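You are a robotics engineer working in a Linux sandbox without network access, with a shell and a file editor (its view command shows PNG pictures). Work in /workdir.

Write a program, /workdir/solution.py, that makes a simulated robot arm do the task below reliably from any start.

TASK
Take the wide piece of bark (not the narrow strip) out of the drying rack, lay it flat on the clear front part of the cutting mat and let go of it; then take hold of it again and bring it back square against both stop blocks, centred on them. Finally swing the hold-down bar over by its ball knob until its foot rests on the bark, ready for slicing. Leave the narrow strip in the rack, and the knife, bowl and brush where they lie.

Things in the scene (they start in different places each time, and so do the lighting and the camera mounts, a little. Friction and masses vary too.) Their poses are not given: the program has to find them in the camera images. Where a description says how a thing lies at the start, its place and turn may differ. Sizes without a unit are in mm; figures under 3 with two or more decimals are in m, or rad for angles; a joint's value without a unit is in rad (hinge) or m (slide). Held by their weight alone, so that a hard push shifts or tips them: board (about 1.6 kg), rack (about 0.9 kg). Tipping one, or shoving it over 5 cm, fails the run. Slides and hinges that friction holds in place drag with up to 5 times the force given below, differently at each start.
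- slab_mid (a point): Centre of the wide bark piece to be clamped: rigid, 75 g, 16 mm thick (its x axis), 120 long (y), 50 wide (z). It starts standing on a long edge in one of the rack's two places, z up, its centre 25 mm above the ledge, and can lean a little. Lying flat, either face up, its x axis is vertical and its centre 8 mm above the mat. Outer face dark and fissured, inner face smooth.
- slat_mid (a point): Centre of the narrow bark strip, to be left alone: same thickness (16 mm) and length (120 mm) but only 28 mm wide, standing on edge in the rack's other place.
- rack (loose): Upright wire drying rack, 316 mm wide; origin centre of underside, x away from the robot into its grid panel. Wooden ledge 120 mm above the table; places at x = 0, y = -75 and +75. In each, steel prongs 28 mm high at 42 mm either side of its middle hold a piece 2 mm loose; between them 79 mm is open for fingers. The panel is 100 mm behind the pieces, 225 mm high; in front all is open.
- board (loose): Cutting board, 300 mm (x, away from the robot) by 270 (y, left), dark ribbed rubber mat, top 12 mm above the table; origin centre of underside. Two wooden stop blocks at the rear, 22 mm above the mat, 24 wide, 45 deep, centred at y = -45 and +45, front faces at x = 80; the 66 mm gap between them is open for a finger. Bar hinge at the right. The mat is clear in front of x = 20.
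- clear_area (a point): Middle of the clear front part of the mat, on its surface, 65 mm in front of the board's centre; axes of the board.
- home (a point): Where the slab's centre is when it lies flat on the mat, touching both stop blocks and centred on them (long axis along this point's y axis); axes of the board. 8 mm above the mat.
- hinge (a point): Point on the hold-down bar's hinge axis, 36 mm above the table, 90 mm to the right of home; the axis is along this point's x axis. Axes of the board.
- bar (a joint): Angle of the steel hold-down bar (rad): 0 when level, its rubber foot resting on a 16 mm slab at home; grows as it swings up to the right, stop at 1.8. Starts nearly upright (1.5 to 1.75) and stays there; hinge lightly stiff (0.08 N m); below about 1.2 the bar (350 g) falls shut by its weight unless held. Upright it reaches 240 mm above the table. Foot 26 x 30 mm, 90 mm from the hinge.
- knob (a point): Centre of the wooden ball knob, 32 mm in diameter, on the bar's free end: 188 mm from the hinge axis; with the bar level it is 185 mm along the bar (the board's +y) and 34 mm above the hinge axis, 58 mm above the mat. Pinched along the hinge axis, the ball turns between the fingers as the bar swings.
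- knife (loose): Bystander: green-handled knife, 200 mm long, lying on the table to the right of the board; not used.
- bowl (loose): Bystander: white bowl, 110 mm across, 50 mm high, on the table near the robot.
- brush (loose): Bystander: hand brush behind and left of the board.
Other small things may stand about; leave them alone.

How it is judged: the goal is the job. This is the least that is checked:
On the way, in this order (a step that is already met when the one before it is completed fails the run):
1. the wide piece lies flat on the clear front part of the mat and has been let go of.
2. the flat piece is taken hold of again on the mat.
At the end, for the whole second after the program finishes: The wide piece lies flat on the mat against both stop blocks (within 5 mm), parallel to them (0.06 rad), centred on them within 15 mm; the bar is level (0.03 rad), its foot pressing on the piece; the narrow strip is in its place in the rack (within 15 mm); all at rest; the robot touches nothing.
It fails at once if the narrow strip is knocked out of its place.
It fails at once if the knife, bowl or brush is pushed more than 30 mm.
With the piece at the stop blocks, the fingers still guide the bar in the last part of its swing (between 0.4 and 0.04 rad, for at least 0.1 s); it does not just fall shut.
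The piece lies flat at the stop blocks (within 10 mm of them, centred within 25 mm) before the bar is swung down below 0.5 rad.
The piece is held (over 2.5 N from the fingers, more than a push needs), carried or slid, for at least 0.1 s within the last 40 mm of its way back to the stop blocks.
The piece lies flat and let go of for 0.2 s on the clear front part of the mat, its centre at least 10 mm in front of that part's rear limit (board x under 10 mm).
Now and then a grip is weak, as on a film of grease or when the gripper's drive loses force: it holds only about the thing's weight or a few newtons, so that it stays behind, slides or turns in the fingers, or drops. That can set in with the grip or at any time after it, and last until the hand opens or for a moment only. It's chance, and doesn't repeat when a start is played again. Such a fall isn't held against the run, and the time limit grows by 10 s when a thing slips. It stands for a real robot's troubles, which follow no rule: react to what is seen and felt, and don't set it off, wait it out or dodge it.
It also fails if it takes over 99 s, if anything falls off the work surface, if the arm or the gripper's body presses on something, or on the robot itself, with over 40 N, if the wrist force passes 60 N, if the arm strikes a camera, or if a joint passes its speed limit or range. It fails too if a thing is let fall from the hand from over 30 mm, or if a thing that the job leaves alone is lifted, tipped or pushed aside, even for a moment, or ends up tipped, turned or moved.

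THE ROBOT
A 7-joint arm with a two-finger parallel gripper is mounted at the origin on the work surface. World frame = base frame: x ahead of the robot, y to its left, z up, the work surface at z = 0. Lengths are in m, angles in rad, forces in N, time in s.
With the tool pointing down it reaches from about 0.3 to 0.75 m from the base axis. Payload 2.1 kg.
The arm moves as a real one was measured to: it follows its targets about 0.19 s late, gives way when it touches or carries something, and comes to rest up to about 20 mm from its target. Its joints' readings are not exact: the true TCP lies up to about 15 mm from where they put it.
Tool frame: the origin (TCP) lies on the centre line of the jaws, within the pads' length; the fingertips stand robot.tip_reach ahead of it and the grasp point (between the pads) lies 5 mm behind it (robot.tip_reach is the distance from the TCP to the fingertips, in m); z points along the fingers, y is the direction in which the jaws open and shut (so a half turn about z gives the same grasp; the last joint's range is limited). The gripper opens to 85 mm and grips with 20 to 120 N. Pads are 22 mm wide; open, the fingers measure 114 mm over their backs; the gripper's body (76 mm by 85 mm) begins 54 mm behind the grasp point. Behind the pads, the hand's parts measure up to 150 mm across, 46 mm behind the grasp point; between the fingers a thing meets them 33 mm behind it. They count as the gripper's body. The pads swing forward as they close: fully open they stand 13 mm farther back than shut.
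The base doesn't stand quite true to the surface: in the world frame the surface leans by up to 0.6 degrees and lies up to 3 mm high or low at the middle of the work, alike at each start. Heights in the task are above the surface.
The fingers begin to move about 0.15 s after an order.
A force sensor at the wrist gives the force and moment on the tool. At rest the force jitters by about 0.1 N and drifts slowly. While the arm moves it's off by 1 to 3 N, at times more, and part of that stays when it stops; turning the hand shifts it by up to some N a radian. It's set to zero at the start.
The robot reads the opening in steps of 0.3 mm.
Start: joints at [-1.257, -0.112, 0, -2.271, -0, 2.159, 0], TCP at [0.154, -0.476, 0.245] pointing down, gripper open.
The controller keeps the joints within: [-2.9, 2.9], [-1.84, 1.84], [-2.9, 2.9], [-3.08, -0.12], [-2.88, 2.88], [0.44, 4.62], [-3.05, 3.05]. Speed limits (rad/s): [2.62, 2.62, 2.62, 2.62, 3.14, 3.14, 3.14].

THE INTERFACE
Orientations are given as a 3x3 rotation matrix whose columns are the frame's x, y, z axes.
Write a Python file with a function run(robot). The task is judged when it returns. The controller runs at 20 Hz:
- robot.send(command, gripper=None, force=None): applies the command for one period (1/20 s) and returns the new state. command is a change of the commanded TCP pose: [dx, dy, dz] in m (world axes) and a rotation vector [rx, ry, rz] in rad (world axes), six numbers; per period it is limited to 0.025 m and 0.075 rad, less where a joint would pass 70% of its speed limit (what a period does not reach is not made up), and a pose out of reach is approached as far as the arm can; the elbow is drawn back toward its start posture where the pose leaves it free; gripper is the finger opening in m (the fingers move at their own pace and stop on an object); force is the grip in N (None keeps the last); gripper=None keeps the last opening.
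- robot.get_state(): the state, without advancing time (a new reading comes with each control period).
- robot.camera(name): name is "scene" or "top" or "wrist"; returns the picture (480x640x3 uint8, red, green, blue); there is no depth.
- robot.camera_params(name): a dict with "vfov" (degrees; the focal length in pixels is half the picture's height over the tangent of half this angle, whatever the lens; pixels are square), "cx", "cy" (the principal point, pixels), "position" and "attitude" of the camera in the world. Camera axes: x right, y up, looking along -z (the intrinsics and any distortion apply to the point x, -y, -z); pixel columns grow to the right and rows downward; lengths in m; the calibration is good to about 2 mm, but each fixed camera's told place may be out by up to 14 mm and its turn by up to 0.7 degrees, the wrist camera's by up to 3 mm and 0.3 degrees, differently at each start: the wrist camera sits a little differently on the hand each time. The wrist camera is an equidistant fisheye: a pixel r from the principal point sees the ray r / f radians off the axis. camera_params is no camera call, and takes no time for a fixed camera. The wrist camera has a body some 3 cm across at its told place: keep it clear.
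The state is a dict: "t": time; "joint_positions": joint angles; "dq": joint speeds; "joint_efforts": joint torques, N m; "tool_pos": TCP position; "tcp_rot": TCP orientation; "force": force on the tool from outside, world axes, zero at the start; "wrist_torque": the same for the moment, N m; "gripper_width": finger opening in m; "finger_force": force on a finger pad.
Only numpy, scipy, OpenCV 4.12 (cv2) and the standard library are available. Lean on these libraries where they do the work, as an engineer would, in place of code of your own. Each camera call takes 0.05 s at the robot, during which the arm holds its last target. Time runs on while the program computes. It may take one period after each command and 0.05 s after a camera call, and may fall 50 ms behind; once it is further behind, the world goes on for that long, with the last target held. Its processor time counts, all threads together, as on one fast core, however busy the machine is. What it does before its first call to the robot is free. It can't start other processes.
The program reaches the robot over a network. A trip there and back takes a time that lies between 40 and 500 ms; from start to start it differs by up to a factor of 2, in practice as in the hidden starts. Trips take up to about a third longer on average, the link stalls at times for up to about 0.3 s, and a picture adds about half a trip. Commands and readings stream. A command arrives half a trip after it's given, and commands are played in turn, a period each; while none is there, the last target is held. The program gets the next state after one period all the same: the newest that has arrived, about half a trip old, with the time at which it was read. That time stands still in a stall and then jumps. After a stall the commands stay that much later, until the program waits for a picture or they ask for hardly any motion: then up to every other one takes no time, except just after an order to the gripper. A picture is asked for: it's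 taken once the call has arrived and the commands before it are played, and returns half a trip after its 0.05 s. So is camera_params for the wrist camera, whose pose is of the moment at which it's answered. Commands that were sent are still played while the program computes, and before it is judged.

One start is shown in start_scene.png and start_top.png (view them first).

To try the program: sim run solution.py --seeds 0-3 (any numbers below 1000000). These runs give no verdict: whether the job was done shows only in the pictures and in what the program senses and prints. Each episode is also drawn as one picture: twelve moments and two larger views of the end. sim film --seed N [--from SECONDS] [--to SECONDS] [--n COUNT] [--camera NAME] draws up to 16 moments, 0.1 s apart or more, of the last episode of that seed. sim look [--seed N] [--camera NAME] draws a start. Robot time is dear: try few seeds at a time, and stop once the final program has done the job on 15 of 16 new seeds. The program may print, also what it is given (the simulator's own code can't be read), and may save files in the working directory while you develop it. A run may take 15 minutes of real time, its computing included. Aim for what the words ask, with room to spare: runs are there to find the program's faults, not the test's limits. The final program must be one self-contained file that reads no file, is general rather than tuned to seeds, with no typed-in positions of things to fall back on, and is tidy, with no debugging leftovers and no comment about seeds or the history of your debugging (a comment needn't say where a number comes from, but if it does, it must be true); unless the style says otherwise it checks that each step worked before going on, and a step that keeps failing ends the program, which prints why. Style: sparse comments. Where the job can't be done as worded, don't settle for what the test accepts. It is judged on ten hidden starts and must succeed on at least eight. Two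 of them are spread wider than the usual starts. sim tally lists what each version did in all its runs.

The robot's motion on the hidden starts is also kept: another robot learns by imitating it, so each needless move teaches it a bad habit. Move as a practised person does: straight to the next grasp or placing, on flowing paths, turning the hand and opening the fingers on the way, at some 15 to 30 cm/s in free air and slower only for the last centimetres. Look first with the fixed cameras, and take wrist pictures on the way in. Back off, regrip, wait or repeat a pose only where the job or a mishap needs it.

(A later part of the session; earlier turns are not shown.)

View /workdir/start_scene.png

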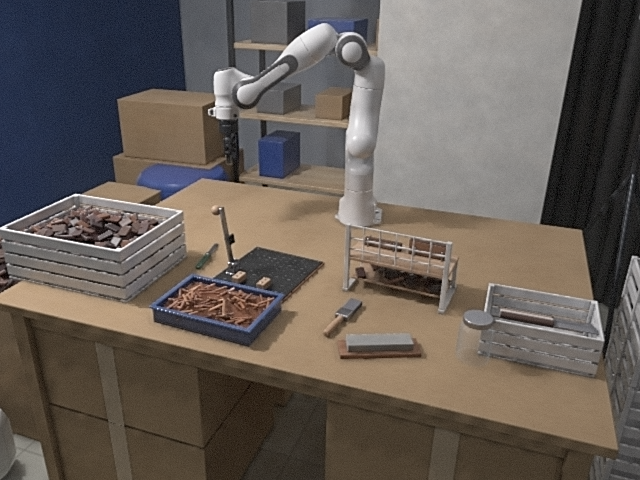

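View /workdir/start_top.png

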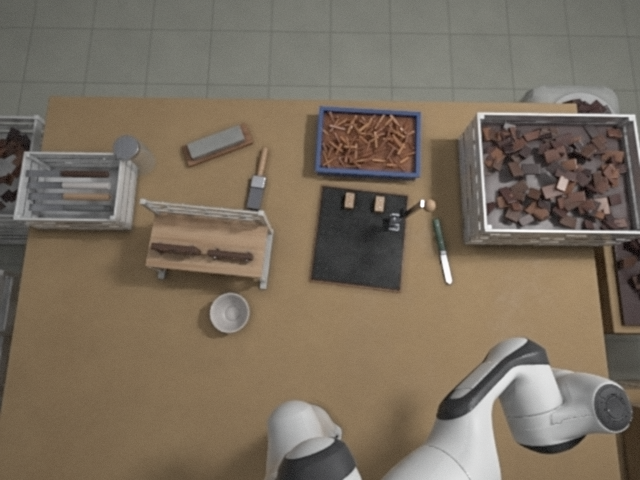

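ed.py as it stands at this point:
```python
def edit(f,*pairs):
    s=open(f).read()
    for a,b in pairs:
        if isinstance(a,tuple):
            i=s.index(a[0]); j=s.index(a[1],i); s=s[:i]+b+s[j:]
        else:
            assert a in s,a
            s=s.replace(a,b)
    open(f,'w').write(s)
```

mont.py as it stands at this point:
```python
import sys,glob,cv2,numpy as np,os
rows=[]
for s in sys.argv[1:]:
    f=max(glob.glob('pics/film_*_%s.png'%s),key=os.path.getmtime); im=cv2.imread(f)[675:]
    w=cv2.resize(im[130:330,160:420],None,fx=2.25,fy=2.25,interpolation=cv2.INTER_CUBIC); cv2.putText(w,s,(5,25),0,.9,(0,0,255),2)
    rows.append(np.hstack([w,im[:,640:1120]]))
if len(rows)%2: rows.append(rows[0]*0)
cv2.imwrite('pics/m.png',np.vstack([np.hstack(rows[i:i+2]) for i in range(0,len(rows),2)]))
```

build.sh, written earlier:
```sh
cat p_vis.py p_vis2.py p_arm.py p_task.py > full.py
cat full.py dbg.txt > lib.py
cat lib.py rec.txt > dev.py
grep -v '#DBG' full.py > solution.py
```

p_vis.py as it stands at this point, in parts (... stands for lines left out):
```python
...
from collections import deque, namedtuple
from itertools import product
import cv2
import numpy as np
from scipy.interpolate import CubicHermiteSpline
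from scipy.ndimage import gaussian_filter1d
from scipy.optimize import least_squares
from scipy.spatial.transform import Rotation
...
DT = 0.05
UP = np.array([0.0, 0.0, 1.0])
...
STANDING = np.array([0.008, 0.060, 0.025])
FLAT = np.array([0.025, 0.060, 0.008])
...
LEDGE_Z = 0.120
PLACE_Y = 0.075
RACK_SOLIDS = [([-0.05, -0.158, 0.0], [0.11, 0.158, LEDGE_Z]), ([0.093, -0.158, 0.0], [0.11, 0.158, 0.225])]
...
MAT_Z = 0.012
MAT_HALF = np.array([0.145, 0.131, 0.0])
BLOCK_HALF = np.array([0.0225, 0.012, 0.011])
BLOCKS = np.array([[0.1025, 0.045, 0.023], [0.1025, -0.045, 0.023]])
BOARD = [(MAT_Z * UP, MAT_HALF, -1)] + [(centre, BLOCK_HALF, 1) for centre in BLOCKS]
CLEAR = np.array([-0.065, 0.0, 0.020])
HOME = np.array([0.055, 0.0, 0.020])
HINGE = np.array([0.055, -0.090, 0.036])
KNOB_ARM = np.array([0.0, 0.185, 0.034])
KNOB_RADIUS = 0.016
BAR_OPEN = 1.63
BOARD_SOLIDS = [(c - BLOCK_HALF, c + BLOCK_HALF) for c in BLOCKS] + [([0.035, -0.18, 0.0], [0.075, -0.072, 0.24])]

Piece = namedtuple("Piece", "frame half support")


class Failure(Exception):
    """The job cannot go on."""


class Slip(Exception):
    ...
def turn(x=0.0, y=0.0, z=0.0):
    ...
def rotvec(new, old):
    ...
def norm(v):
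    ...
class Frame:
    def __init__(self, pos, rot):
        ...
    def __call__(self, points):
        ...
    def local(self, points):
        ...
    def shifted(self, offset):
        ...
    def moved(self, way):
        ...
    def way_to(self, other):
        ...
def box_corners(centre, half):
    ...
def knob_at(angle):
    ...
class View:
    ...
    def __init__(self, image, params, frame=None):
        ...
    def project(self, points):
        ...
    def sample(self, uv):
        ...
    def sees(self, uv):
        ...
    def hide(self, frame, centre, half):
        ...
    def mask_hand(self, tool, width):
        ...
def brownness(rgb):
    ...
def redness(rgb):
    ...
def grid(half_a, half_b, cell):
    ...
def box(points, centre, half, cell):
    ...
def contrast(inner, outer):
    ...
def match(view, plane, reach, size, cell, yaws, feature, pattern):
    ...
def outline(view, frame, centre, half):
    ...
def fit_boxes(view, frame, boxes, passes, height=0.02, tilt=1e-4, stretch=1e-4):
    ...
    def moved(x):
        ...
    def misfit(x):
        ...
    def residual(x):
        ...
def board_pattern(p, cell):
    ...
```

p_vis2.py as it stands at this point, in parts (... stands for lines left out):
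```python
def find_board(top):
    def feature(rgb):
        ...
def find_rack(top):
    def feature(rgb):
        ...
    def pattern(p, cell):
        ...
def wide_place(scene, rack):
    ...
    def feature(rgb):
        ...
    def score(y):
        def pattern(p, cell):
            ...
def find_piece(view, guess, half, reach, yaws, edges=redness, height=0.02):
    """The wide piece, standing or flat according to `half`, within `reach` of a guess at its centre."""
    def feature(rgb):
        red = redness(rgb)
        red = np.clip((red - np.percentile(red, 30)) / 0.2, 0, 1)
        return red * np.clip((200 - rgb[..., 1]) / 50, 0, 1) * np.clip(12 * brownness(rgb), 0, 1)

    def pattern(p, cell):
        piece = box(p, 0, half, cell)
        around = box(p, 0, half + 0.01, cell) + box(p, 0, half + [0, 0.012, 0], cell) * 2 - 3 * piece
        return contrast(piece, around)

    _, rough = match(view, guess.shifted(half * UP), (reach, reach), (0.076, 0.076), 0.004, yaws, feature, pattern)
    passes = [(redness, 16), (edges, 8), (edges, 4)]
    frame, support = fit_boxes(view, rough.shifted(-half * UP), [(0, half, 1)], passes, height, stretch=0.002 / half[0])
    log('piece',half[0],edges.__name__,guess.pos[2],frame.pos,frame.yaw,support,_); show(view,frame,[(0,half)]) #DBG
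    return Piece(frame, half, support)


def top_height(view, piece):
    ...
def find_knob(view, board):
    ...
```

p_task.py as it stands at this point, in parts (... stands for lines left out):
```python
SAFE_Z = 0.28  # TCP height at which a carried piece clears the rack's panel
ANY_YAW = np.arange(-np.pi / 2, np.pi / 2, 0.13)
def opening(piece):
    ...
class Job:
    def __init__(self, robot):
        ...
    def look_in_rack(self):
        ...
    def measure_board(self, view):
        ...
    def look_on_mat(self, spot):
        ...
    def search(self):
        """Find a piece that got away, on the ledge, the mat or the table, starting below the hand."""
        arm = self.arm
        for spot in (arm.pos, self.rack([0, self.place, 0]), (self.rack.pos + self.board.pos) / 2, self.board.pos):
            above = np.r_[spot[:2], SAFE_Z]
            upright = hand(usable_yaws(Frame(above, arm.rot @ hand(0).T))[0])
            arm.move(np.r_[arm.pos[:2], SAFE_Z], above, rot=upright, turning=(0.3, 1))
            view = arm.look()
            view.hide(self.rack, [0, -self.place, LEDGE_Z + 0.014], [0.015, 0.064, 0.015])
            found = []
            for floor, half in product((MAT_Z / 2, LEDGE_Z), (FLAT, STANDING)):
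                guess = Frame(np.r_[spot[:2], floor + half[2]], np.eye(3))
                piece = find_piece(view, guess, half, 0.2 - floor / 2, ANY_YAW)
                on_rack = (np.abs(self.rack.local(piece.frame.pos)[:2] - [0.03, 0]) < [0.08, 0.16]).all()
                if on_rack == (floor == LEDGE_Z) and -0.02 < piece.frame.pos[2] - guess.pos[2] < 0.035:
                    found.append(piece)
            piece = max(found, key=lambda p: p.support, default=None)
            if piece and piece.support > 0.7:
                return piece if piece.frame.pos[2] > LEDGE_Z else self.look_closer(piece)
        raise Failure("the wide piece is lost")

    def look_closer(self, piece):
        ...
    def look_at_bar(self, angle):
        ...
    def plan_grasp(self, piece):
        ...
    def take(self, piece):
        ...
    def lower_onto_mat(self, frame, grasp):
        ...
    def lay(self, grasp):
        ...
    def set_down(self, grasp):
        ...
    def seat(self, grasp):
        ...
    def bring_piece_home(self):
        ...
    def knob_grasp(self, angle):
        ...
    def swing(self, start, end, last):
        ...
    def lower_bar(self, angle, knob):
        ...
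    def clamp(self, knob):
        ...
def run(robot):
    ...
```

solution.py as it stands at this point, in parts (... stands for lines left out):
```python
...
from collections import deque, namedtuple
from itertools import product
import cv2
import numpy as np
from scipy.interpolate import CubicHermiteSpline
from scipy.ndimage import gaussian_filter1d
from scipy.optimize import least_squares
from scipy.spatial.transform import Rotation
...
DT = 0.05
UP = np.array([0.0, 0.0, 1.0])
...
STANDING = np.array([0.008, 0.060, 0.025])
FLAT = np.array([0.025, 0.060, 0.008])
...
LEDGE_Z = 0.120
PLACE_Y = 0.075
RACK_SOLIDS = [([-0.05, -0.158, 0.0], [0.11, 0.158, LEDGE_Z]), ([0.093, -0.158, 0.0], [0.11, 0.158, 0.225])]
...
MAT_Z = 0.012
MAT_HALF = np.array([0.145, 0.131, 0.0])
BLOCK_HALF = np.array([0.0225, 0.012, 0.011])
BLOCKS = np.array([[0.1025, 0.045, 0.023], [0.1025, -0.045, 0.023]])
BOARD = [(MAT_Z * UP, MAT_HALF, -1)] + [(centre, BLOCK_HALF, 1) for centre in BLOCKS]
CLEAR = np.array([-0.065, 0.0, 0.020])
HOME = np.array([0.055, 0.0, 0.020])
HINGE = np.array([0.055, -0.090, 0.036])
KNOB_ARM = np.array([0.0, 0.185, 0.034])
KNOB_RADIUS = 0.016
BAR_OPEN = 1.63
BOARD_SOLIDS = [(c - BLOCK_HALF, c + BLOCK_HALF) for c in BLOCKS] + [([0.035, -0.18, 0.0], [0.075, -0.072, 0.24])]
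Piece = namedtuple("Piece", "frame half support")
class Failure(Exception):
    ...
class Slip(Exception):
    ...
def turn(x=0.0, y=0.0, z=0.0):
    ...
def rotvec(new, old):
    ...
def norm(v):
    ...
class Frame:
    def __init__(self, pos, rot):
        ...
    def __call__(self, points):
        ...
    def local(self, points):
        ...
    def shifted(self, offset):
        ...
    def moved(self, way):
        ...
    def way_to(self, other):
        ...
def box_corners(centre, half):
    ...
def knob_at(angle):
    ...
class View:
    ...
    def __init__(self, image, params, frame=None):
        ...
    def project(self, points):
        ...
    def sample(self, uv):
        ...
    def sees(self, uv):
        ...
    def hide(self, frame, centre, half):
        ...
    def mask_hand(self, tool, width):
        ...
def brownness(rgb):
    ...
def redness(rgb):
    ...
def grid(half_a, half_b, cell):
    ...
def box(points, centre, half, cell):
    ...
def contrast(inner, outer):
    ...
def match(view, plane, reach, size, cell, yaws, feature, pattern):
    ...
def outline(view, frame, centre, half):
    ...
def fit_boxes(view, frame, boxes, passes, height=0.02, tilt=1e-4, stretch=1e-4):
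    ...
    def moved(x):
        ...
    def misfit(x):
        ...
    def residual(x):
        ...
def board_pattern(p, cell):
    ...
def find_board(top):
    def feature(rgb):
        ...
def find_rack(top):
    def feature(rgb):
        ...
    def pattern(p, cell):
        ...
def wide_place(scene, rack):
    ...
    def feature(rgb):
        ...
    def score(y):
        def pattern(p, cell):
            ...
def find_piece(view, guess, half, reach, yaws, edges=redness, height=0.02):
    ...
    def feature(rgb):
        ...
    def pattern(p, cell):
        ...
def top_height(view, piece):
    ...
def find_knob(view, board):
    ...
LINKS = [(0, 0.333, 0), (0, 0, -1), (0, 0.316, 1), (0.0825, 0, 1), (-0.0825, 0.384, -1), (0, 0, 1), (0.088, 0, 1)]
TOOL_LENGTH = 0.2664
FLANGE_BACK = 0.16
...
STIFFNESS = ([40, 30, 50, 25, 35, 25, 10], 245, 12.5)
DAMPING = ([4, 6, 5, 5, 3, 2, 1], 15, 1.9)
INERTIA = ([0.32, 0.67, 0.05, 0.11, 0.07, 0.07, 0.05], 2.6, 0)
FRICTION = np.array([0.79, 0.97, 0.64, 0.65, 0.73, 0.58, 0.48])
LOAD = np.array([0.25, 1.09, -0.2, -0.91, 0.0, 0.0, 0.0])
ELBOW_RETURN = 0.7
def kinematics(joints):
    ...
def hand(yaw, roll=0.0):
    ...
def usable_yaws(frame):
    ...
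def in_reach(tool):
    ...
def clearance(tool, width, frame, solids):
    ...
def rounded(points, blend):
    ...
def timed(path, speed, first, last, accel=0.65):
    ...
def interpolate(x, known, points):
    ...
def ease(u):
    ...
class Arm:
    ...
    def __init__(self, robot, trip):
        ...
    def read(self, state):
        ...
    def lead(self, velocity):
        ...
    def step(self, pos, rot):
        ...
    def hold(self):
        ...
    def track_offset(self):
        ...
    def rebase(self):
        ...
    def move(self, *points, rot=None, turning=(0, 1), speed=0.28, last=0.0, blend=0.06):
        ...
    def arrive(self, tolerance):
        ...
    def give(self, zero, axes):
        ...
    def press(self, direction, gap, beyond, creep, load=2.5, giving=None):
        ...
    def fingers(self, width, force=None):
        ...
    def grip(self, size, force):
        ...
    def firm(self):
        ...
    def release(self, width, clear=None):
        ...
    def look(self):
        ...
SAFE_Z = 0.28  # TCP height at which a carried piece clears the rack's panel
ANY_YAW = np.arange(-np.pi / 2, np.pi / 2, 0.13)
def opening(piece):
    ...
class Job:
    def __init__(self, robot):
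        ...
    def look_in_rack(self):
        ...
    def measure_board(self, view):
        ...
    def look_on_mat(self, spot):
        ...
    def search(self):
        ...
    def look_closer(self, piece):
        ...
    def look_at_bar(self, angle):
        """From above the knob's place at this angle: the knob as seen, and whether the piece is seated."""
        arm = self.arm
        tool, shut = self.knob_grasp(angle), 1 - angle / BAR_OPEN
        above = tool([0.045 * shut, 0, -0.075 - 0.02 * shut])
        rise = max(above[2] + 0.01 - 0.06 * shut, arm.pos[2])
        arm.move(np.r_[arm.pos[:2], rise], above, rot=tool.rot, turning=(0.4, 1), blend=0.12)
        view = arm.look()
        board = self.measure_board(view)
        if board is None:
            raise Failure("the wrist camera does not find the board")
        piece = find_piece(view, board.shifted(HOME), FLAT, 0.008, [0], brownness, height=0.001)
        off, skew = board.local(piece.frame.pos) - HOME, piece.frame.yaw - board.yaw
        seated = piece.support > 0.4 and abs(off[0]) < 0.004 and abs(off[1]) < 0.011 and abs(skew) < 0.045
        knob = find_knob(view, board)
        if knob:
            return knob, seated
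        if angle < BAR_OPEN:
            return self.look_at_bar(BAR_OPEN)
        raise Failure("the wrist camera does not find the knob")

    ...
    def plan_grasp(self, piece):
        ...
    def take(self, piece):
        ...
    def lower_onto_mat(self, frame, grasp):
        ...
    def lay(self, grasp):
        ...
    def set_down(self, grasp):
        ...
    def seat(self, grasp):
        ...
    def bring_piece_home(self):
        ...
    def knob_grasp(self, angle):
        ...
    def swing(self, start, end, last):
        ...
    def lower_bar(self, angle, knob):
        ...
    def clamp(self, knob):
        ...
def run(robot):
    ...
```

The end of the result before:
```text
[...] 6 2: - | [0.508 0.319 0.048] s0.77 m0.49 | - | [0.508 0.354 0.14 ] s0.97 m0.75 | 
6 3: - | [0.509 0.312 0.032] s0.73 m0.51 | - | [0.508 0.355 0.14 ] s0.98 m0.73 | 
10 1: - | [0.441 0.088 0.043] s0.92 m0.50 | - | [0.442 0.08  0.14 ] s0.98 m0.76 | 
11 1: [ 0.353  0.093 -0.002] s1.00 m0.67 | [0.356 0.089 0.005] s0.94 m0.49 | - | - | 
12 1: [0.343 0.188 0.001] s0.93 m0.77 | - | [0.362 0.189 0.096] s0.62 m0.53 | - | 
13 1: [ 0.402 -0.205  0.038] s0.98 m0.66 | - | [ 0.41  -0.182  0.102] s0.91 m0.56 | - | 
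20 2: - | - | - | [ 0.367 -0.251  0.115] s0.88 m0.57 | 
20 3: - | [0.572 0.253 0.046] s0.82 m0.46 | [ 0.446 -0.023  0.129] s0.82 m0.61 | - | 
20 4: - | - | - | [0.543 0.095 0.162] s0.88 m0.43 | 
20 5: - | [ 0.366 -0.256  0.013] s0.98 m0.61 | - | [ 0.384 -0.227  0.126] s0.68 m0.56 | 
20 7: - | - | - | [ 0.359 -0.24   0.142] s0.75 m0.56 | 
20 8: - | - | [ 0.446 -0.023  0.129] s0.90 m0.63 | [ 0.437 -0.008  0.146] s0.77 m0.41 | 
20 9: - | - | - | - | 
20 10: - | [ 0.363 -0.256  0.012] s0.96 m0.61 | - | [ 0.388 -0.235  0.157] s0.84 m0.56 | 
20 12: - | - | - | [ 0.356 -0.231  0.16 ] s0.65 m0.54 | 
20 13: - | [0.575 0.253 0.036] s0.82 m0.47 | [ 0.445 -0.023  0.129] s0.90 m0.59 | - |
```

```bash
cd /workdir && cat > e6.py <<'E'
from ed import edit
edit('p_vis.py',('"frame half support"','"frame half likeness support"'))
edit('p_vis2.py',("    _, rough = match(view, guess.shifted(half * UP), (reach, reach), (0.076, 0.076), 0.004, yaws, feature, pattern)",
"    top = guess.shifted(half * UP)\n    likeness, rough = match(view, top, (reach, reach), (0.076, 0.076), 0.004, yaws, feature, pattern)"),
("support,_)","support,likeness)"),("Piece(frame, half, support)","Piece(frame, half, likeness, support)"))
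edit('p_task.py',("""                if on_rack == (floor == LEDGE_Z) and -0.02 < piece.frame.pos[2] - guess.pos[2] < 0.035:
""","""                at_height = -0.02 < piece.frame.pos[2] - guess.pos[2] < 0.035
                if on_rack == (floor == LEDGE_Z) and at_height and piece.likeness > 0.55:
"""))
E
python3 e6.py; sh build.sh; (cat dev.py; echo "_w=wide_place
def wide_place(s,r): return -_w(s,r)") > flip.py; sim run flip.py --seeds 17,103 | grep -v ' look '
```

```text
seed 17: ran (32.28 s, 0.53 s of it while the program computed)
  peaks (forces smoothed over 0.04 s; joint_speed as a share of its limit): {'wrist_N': 9.62, 'joint_speed': 0.44}
  printed:
    0.00 side 0.3904 0.1742
    0.00 board [ 0.5322 -0.0853 -0.    ] -0.0483 rack [0.525 0.305 0.   ] 0.25 0.075 trip 0.0833
    4.42 piece 0.008 redness 0.145 [0.5373 0.3713 0.1226] 0.2298 1.0 0.7276
    4.42 top 0.12 -0.14034422 0.08259444
    5.84 piece 0.008 redness 0.145 [0.5682 0.2287 0.1452] 0.2331 1.0 0.7506
    5.84 top 0.12 -0.10384203 0.08993597
    7.86 grip 0.0153 40.5968 [ 0.0448 -0.3612  1.7342] [-0.0004  0.0003  0.0004]
    The piece slipped; looking for it.
    9.38 piece 0.025 redness 0.014 [ 0.5973  0.143  -0.0207] 0.226 0.0 0.4259
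    9.38 piece 0.008 redness 0.031 [0.5722 0.2327 0.0494] 0.2293 0.9216 0.4619
    9.38 piece 0.025 redness 0.128 [0.5751 0.2091 0.1186] 0.3639 0.0 0.3085
    9.38 piece 0.008 redness 0.145 [0.5681 0.2293 0.146 ] 0.2272 1.0 0.7988
    11.48 grip 0.0153 39.4605 [-0.3707 -0.7532  0.8509] [ 0.0007  0.0003 -0.0012]
    14.97 touch [-0.0025 -0.0001 -0.    ] [-2.1595  0.4318  5.9071] [-0.2654  0.327  -0.0958]
    17.12 board [ 0.5546 -0.1042  0.0074] [-0.0203 -0.0133 -0.0368] 0.883
    17.12 piece 0.025 brownness 0.0265 [ 0.4936 -0.0781  0.0227] -0.0352 0.9875 0.8785
    17.12 rel [-0.0617  0.0235  0.0166] [-0.0618  0.0236  0.0149]
    18.91 grip 0.0491 31.871 [-0.6364  0.3452  0.8224] [-0.0003  0.      0.0017]
    20.64 stops True [ 0.0533 -0.002   0.0304] [-1.8372 -0.3809  0.044 ] [-1.5728 -0.2207 -0.1277] -0.0002
    21.30 down [ 0.0535 -0.002   0.025 ] [-3.596   1.1859  4.2141] [ 0.8242  0.2546 -0.565 ]
    23.81 board [ 0.5509 -0.1148  0.0024] [-0.0299 -0.0122 -0.0478] 0.959
    23.81 piece 0.025 brownness 0.0231 [ 0.6056 -0.1165  0.0224] -0.0626 0.871 0.785
    23.81 rel [-0.0001  0.0004 -0.0008] -0.015
    23.81 knob 1.548 -0.0007 [ 0.5968 -0.2303  0.2283] 0.5501 0.2723
    25.67 grip 0.0301 29.3824 [-2.3569  0.0519  0.3206] [-0.      0.0011  0.0004]
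    28.86 shut [-0.0008  0.0045 -0.0088] [-3.1536 -0.339   7.7339] [ 0.8617 -0.1827  0.1724] [ 0.0007 -0.0011  0.0033 -0.0083  0.003   0.0016]
    30.43 board [ 0.5541 -0.109   0.0062] [-0.0278 -0.0187 -0.0432] 0.964
    30.43 piece 0.025 brownness 0.0273 [ 0.6087 -0.1107  0.0258] -0.0515 0.6944 0.3828
    30.43 rel [ 0.      0.0002 -0.0015] -0.0086
    30.43 knob -0.012 -0.0007 [ 0.6112 -0.0141  0.0724] 0.8314 0.5753
    Done: the piece lies at the stops under the bar.
    saved data/r022.pkl
seed 103: ran (29.85 s, 0.38 s of it while the program computed)
  peaks (forces smoothed over 0.04 s; joint_speed as a share of its limit): {'wrist_N': 12.83, 'joint_speed': 0.35}
  printed:
    0.00 side 0.1626 0.2241
    0.00 board [ 0.4367 -0.215  -0.    ] 0.0991 rack [0.415 0.19  0.   ] 0.15 -0.075 trip 0.1222
    3.79 piece 0.008 redness 0.145 [0.4301 0.094  0.1412] 0.1675 0.8644 0.6307
    3.79 top 0.111 -0.11274814 0.124786876
    5.29 piece 0.008 redness 0.145 [0.409  0.235  0.1411] 0.173 1.0 0.7771
    5.29 top 0.121 -0.10540041 0.122964
    7.72 grip 0.0153 39.973 [-0.6239  0.1616  1.973 ] [0.0007 0.0005 0.0036]
    11.91 touch [ 0.0001 -0.0011 -0.0012] [ 0.0619 -0.375   3.7639] [-0.4547 -0.5153 -1.7611]
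    14.32 board [ 0.4394 -0.2496  0.004 ] [-0.0266 -0.0024  0.1142] 0.8842
    14.32 piece 0.025 brownness 0.0239 [ 0.3825 -0.2446  0.0197] 0.1041 0.9 0.7943
    14.32 rel [-0.056  0.011  0.016] [-0.056   0.0111  0.0157]
    16.27 grip 0.0494 32.2234 [ 0.4913 -0.436  -0.1102] [-0.0005 -0.0021  0.0014]
    17.86 stops True [ 0.0539 -0.0006  0.0305] [-2.3871 -0.8794 -0.4512] [-1.9566 -0.8319 -0.5981] -0.0031
    18.81 down [ 0.0538 -0.0007  0.025 ] [-2.9538  1.1618  3.0993] [-1.0081  0.034  -0.7741]
    21.66 board [ 0.4342 -0.2593  0.0006] [-0.0292  0.0042  0.1023] 0.9669
    21.66 piece 0.025 brownness 0.0203 [ 0.489  -0.252   0.0195] 0.0812 0.7742 0.617
    21.66 rel [ 0.0002  0.0011 -0.0008] -0.0211
    21.66 knob 1.708 -0.0023 [ 0.5025 -0.3958  0.2191] 0.5068 0.2219
    23.77 grip 0.0301 29.4579 [-0.7612 -0.0957  2.4692] [-0.0011  0.0005 -0.001 ]
    26.74 shut [ 0.0004  0.0037 -0.0069] [-3.1216  1.3071  9.6832] [-0.5888  0.8514  0.55  ] [ 0.0008 -0.0005  0.004  -0.0069  0.002  -0.0001]
    28.14 board [ 0.4402 -0.253   0.0049] [-0.0408 -0.006   0.1072] 0.9815
    28.14 piece 0.025 brownness 0.0251 [ 0.4941 -0.2427  0.0251] 0.0962 0.4795 0.1937
    28.14 rel [-0.0003  0.0036  0.0002] -0.011
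    28.14 knob 0.0 -0.0015 [ 0.4827 -0.15    0.0712] 0.7796 0.4501
    Done: the piece lies at the stops under the bar.
    saved data/r021.pkl
seed 17 drawn, picture: /workdir/pics/film_67_17.png
seed 103 drawn, picture: /workdir/pics/film_67_103.png
2 run
```

```bash
cd /workdir && sed -i 's/seated = piece.support > 0.4 and/seated = piece.support > 0.35 and/' p_task.py && sh build.sh && awk 'length>120' solution.py; sim run solution.py --seeds 104-107 | grep -v drawn; python3 mont.py 104 105 106 107
```

View /workdir/pics/m.png

```text
seed 104: ran (27.57 s, 0.28 s of it while the program computed)
  peaks (forces smoothed over 0.04 s; joint_speed as a share of its limit): {'wrist_N': 12.48, 'joint_speed': 0.41}
  printed:
    Done: the piece lies at the stops under the bar.
seed 105: ran (27.7 s, 0.35 s of it while the program computed)
  peaks (forces smoothed over 0.04 s; joint_speed as a share of its limit): {'wrist_N': 12.11, 'joint_speed': 0.4}
  printed:
    Done: the piece lies at the stops under the bar.
seed 106: ran (26.74 s, 0.28 s of it while the program computed)
  peaks (forces smoothed over 0.04 s; joint_speed as a share of its limit): {'wrist_N': 10.37, 'joint_speed': 0.42}
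  printed:
    Done: the piece lies at the stops under the bar.
seed 107: ran (27.9 s, 0.29 s of it while the program computed)
  peaks (forces smoothed over 0.04 s; joint_speed as a share of its limit): {'wrist_N': 13.79, 'joint_speed': 0.41}
  printed:
    Done: the piece lies at the stops under the bar.
4 run
```

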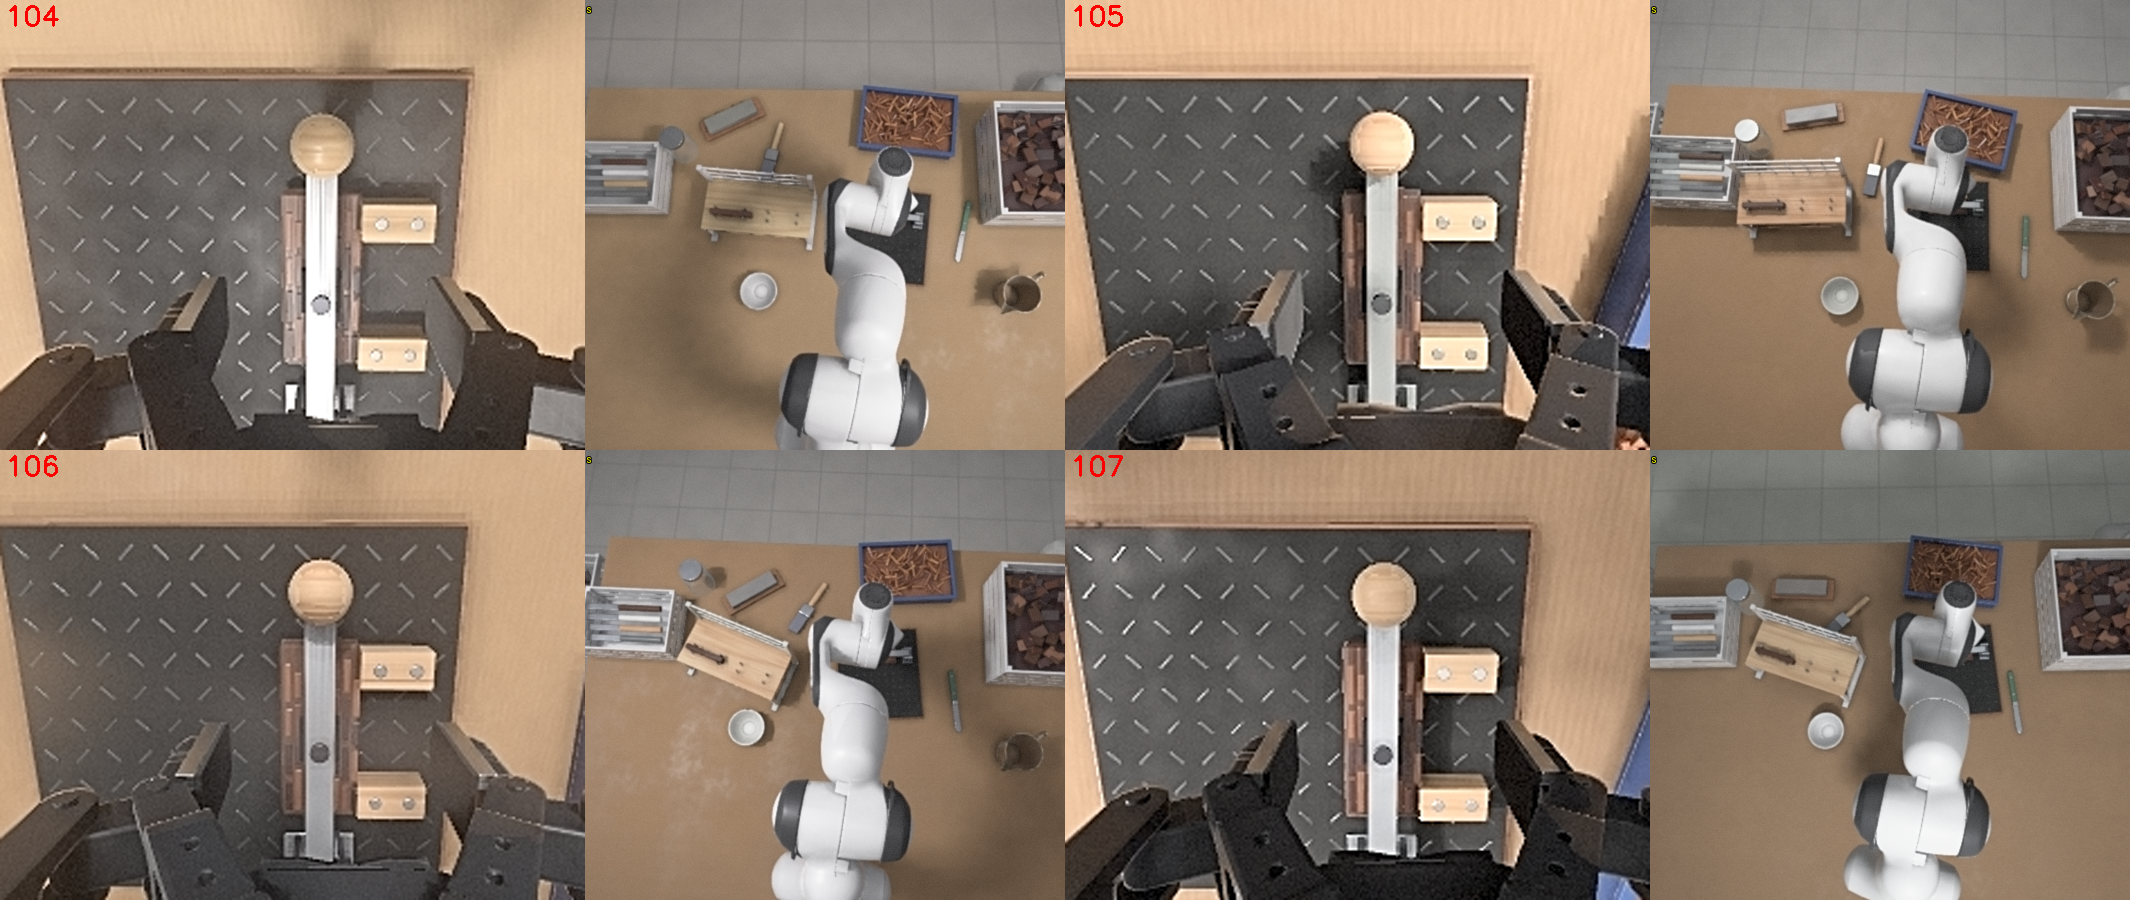

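```bash
cd /workdir && sim run solution.py --seeds 108-111 | grep -v drawn; python3 mont.py 108 109 110 111
```

View /workdir/pics/m.png

```text
seed 108: ran (27.49 s, 0.34 s of it while the program computed)
  peaks (forces smoothed over 0.04 s; joint_speed as a share of its limit): {'wrist_N': 10.66, 'joint_speed': 0.41}
  printed:
    Done: the piece lies at the stops under the bar.
seed 109: ran (27.91 s, 0.37 s of it while the program computed)
  peaks (forces smoothed over 0.04 s; joint_speed as a share of its limit): {'wrist_N': 15.25, 'joint_speed': 0.38}
  printed:
    Done: the piece lies at the stops under the bar.
seed 110: ran (27.19 s, 0.28 s of it while the program computed)
  peaks (forces smoothed over 0.04 s; joint_speed as a share of its limit): {'wrist_N': 10.59, 'joint_speed': 0.39}
  printed:
    Done: the piece lies at the stops under the bar.
seed 111: ran (27.21 s, 0.31 s of it while the program computed)
  peaks (forces smoothed over 0.04 s; joint_speed as a share of its limit): {'wrist_N': 10.4, 'joint_speed': 0.39}
  printed:
    Done: the piece lies at the stops under the bar.
4 run
```

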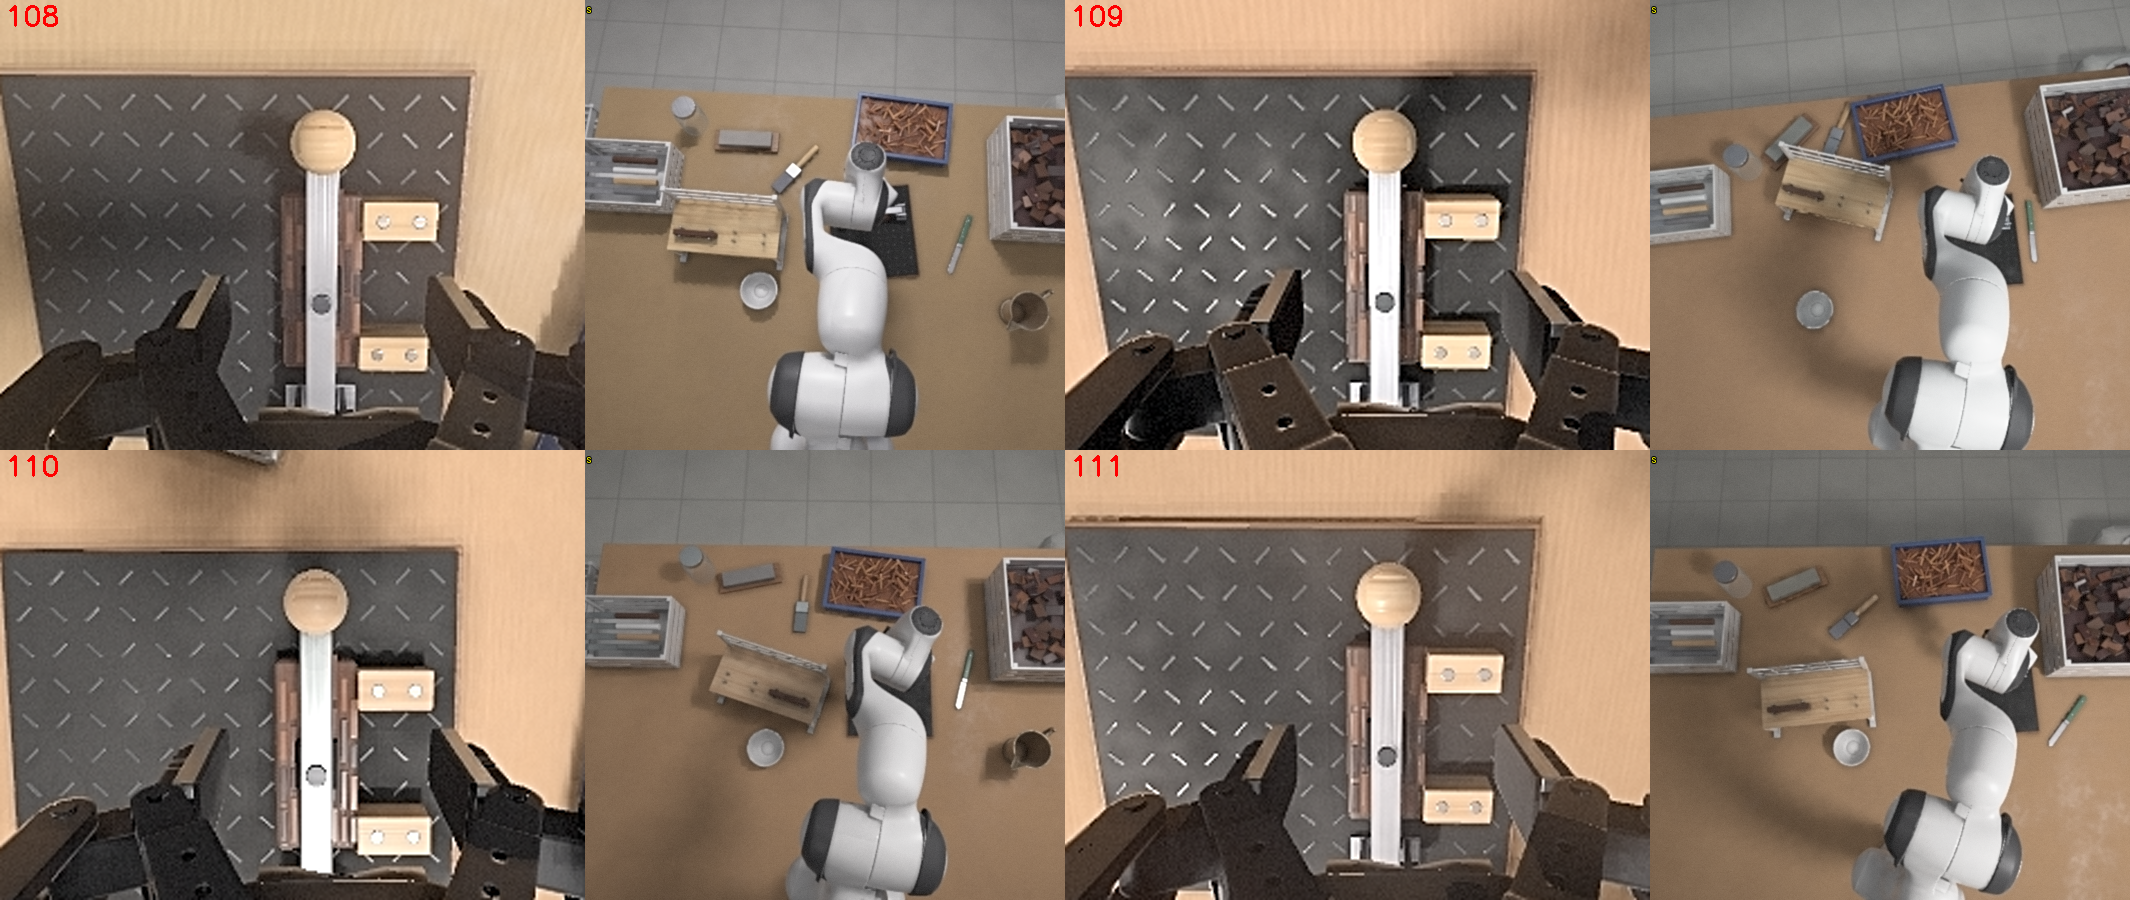

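```bash
cd /workdir && sim run solution.py --seeds 112-115 | grep -v drawn; python3 mont.py 112 113 114 115
```

View /workdir/pics/m.png

```text
seed 112: ran (27.27 s, 0.33 s of it while the program computed)
  peaks (forces smoothed over 0.04 s; joint_speed as a share of its limit): {'wrist_N': 15.64, 'joint_speed': 0.41}
  printed:
    Done: the piece lies at the stops under the bar.
seed 113: ran (27.17 s, 0.31 s of it while the program computed)
  peaks (forces smoothed over 0.04 s; joint_speed as a share of its limit): {'wrist_N': 8.99, 'joint_speed': 0.44}
  printed:
    Done: the piece lies at the stops under the bar.
seed 114: ran (27.1 s, 0.33 s of it while the program computed)
  peaks (forces smoothed over 0.04 s; joint_speed as a share of its limit): {'wrist_N': 13.34, 'joint_speed': 0.38}
  printed:
    Done: the piece lies at the stops under the bar.
seed 115: ran (29.92 s, 0.33 s of it while the program computed)
  peaks (forces smoothed over 0.04 s; joint_speed as a share of its limit): {'wrist_N': 14.73, 'joint_speed': 0.36}
  printed:
    Done: the piece lies at the stops under the bar.
4 run
```

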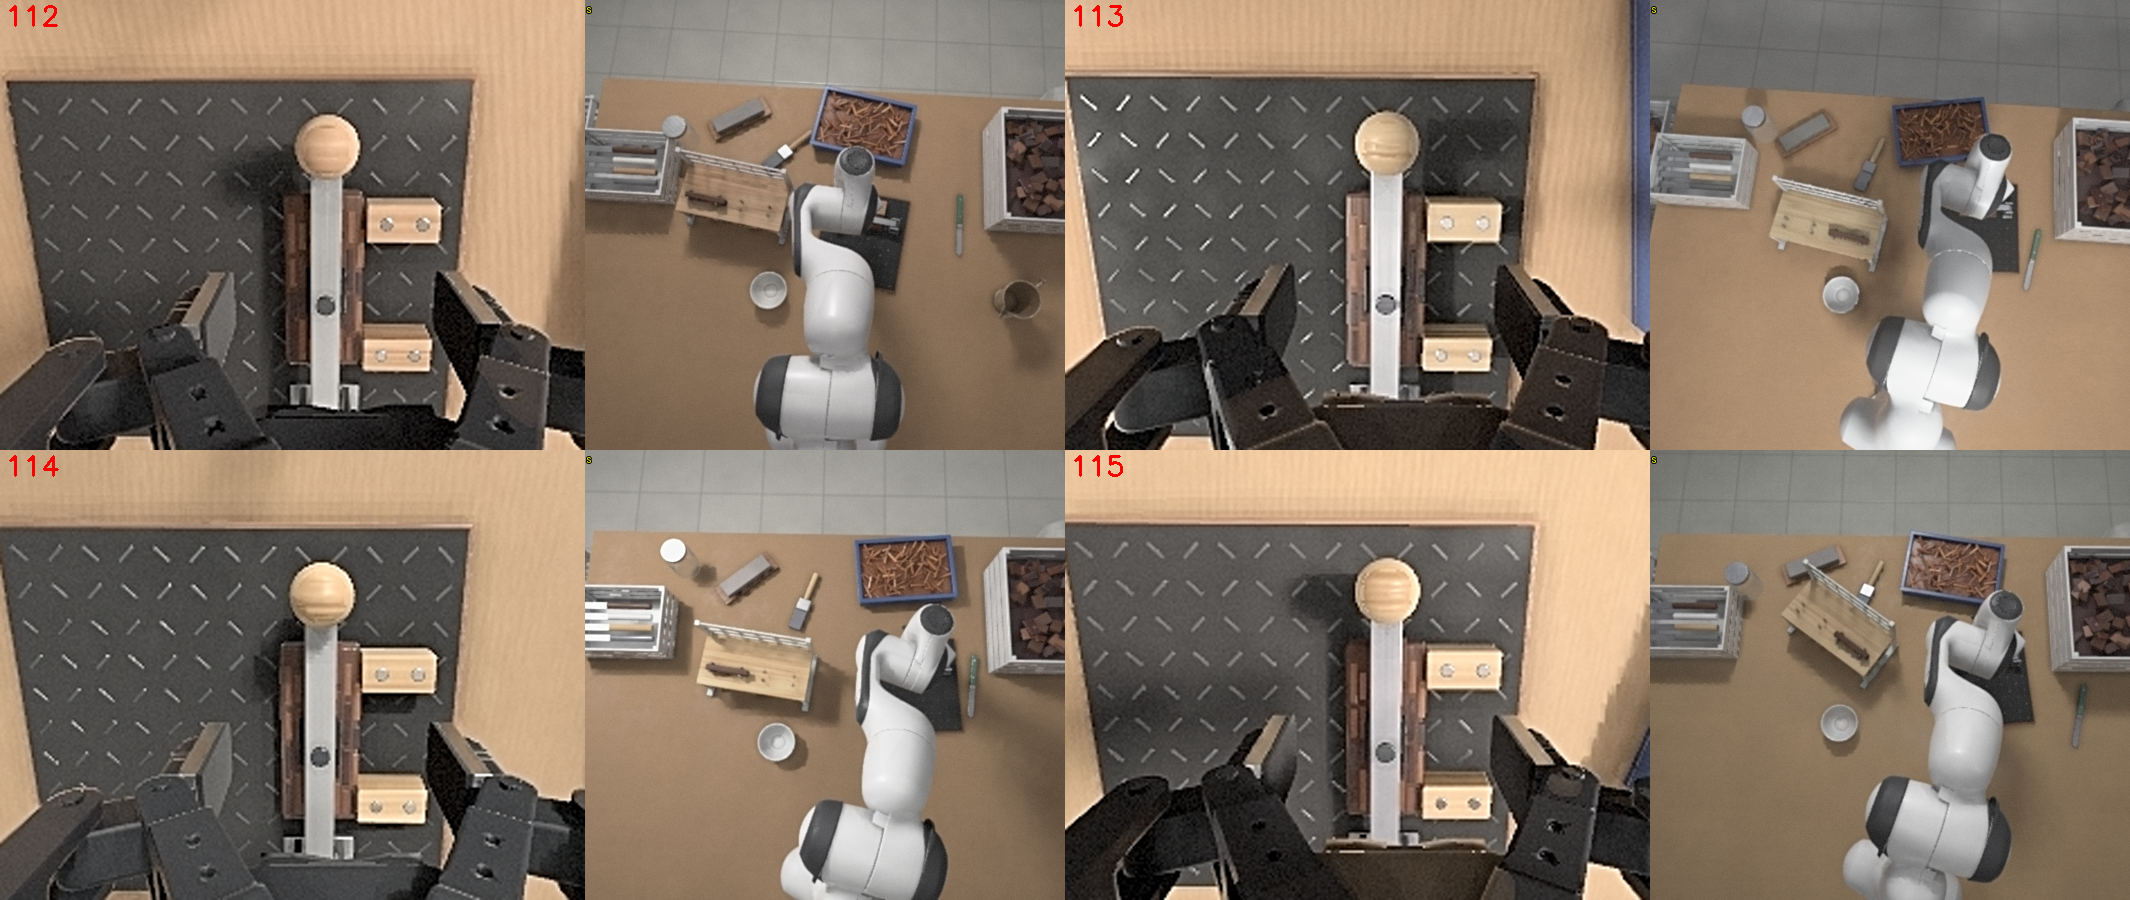

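```bash
cd /workdir && sim run solution.py --seeds 116-119 | grep -v drawn; python3 mont.py 116 117 118 119; sim tally | tail -12
```

View /workdir/pics/m.png

```text
seed 116: ran (26.84 s, 0.35 s of it while the program computed)
  peaks (forces smoothed over 0.04 s; joint_speed as a share of its limit): {'wrist_N': 9.78, 'joint_speed': 0.41}
  printed:
    Done: the piece lies at the stops under the bar.
seed 117: ran (26.53 s, 0.24 s of it while the program computed)
  peaks (forces smoothed over 0.04 s; joint_speed as a share of its limit): {'wrist_N': 11.66, 'joint_speed': 0.41}
  printed:
    Done: the piece lies at the stops under the bar.
seed 118: ran (27.65 s, 0.36 s of it while the program computed)
  peaks (forces smoothed over 0.04 s; joint_speed as a share of its limit): {'wrist_N': 13.81, 'joint_speed': 0.41}
  printed:
    Done: the piece lies at the stops under the bar.
seed 119: ran (30.0 s, 0.28 s of it while the program computed)
  peaks (forces smoothed over 0.04 s; joint_speed as a share of its limit): {'wrist_N': 12.38, 'joint_speed': 0.47}
  printed:
    Done: the piece lies at the stops under the bar.
4 run
version 7, dev.py: 4 runs, on seeds 1-4; peak wrist force 11 N, highest fall 0 mm, largest shift of a thing to be left alone 0 mm
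version 8, inj5.py: 1 runs, on seeds 5; peak wrist force 9 N, highest fall 171 mm, largest shift of a thing to be left alone 0 mm
version 9, inj6.py: 1 runs, on seeds 6; peak wrist force 3 N, highest fall 114 mm, largest shift of a thing to be left alone 2 mm
version 10, inj7.py: 1 runs, on seeds 7; peak wrist force 12 N, highest fall 26 mm, largest shift of a thing to be left alone 0 mm
version 11, inj26.py: 1 runs, on seeds 26; peak wrist force 10 N, highest fall 0 mm, largest shift of a thing to be left alone 0 mm
version 12, inj29.py: 1 runs, on seeds 29; peak wrist force 12 N, highest fall 0 mm, largest shift of a thing to be left alone 0 mm
version 13, inj36.py: 1 runs, on seeds 36; peak wrist force 16 N, highest fall 0 mm, largest shift of a thing to be left alone 2 mm
version 14, inj34.py: 1 runs, on seeds 34; peak wrist force 14 N, highest fall 0 mm, largest shift of a thing to be left alone 0 mm
version 15, dev.py: 3 runs, on seeds 30,33,103; peak wrist force 11 N, highest fall 0 mm, largest shift of a thing to be left alone 360 mm
version 16, solution.py: 4 runs, on seeds 100-103; peak wrist force 14 N, highest fall 0 mm, largest shift of a thing to be left alone 359 mm
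version 17, flip.py: 2 runs, on seeds 17,103; peak wrist force 13 N, highest fall 0 mm, largest shift of a thing to be left alone 0 mm
version 18, solution.py as it stands: 16 runs, on seeds 104-119; peak wrist force 16 N, highest fall 1 mm, largest shift of a thing to be left alone 2 mm
```

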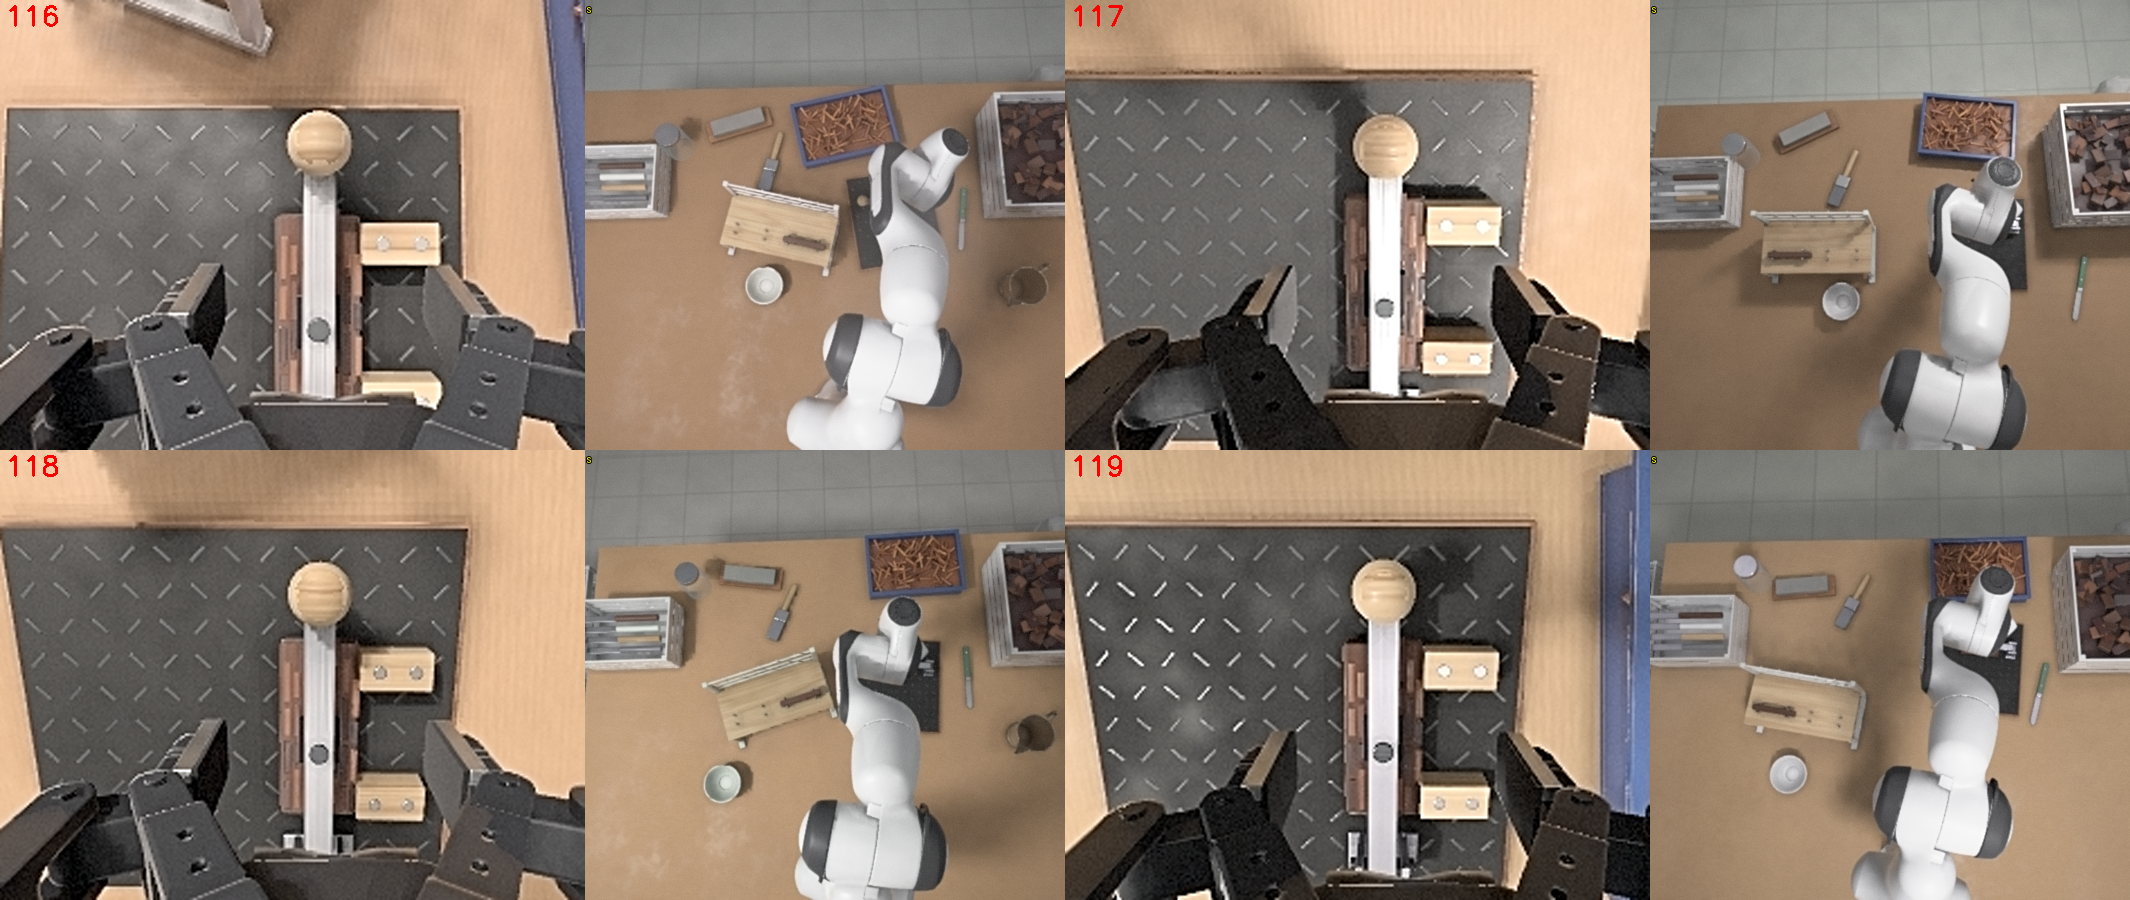

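```bash
cd /workdir && grep -nE "#|print\(|open\(|seed|DBG|^import|^from" solution.py
```

```text
2:from collections import deque, namedtuple
3:from itertools import product
5:import cv2
6:import numpy as np
7:from scipy.interpolate import CubicHermiteSpline
8:from scipy.ndimage import gaussian_filter1d
9:from scipy.optimize import least_squares
10:from scipy.spatial.transform import Rotation
17:# Half sizes of the wide piece in a frame with z up and y along it.
21:# Rack frame.
26:# Board frame.
93:# ---------------------------------------------------------------- vision
330:# ---------------------------------------------------------------- motion
332:# Link length, offset and twist (modified Denavit-Hartenberg), and the TCP's distance from the last joint.
336:# How the arm follows its targets, fitted to recorded moves. Stiffness, damping and inertia each have
337:# a part at the joints, and a linear and an angular part at the flange.
593:# ---------------------------------------------------------------- task
595:SAFE_Z = 0.28  # TCP height at which a carried piece clears the rack's panel
614:    # Looking.
635:        # The top camera misplaces the board much as it misplaced the rack.
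711:    # The piece.
719:            # The tips end 4 mm above the ground; at this width the pads stand 3.5 mm back.
753:            # It has slid or turned in the fingers: let the mat set it right in a lighter grip.
808:                    print("The piece is not square at the stops; taking hold again.")
816:                print("The piece slipped; looking for it.")
822:    # The bar.
858:            # It fell shut: lift it, to set it down under control.
873:                print("The knob slipped; looking for it.")
890:        print("Done: the piece lies at the stops under the bar.")
892:        print("Stopped:", reason)
```

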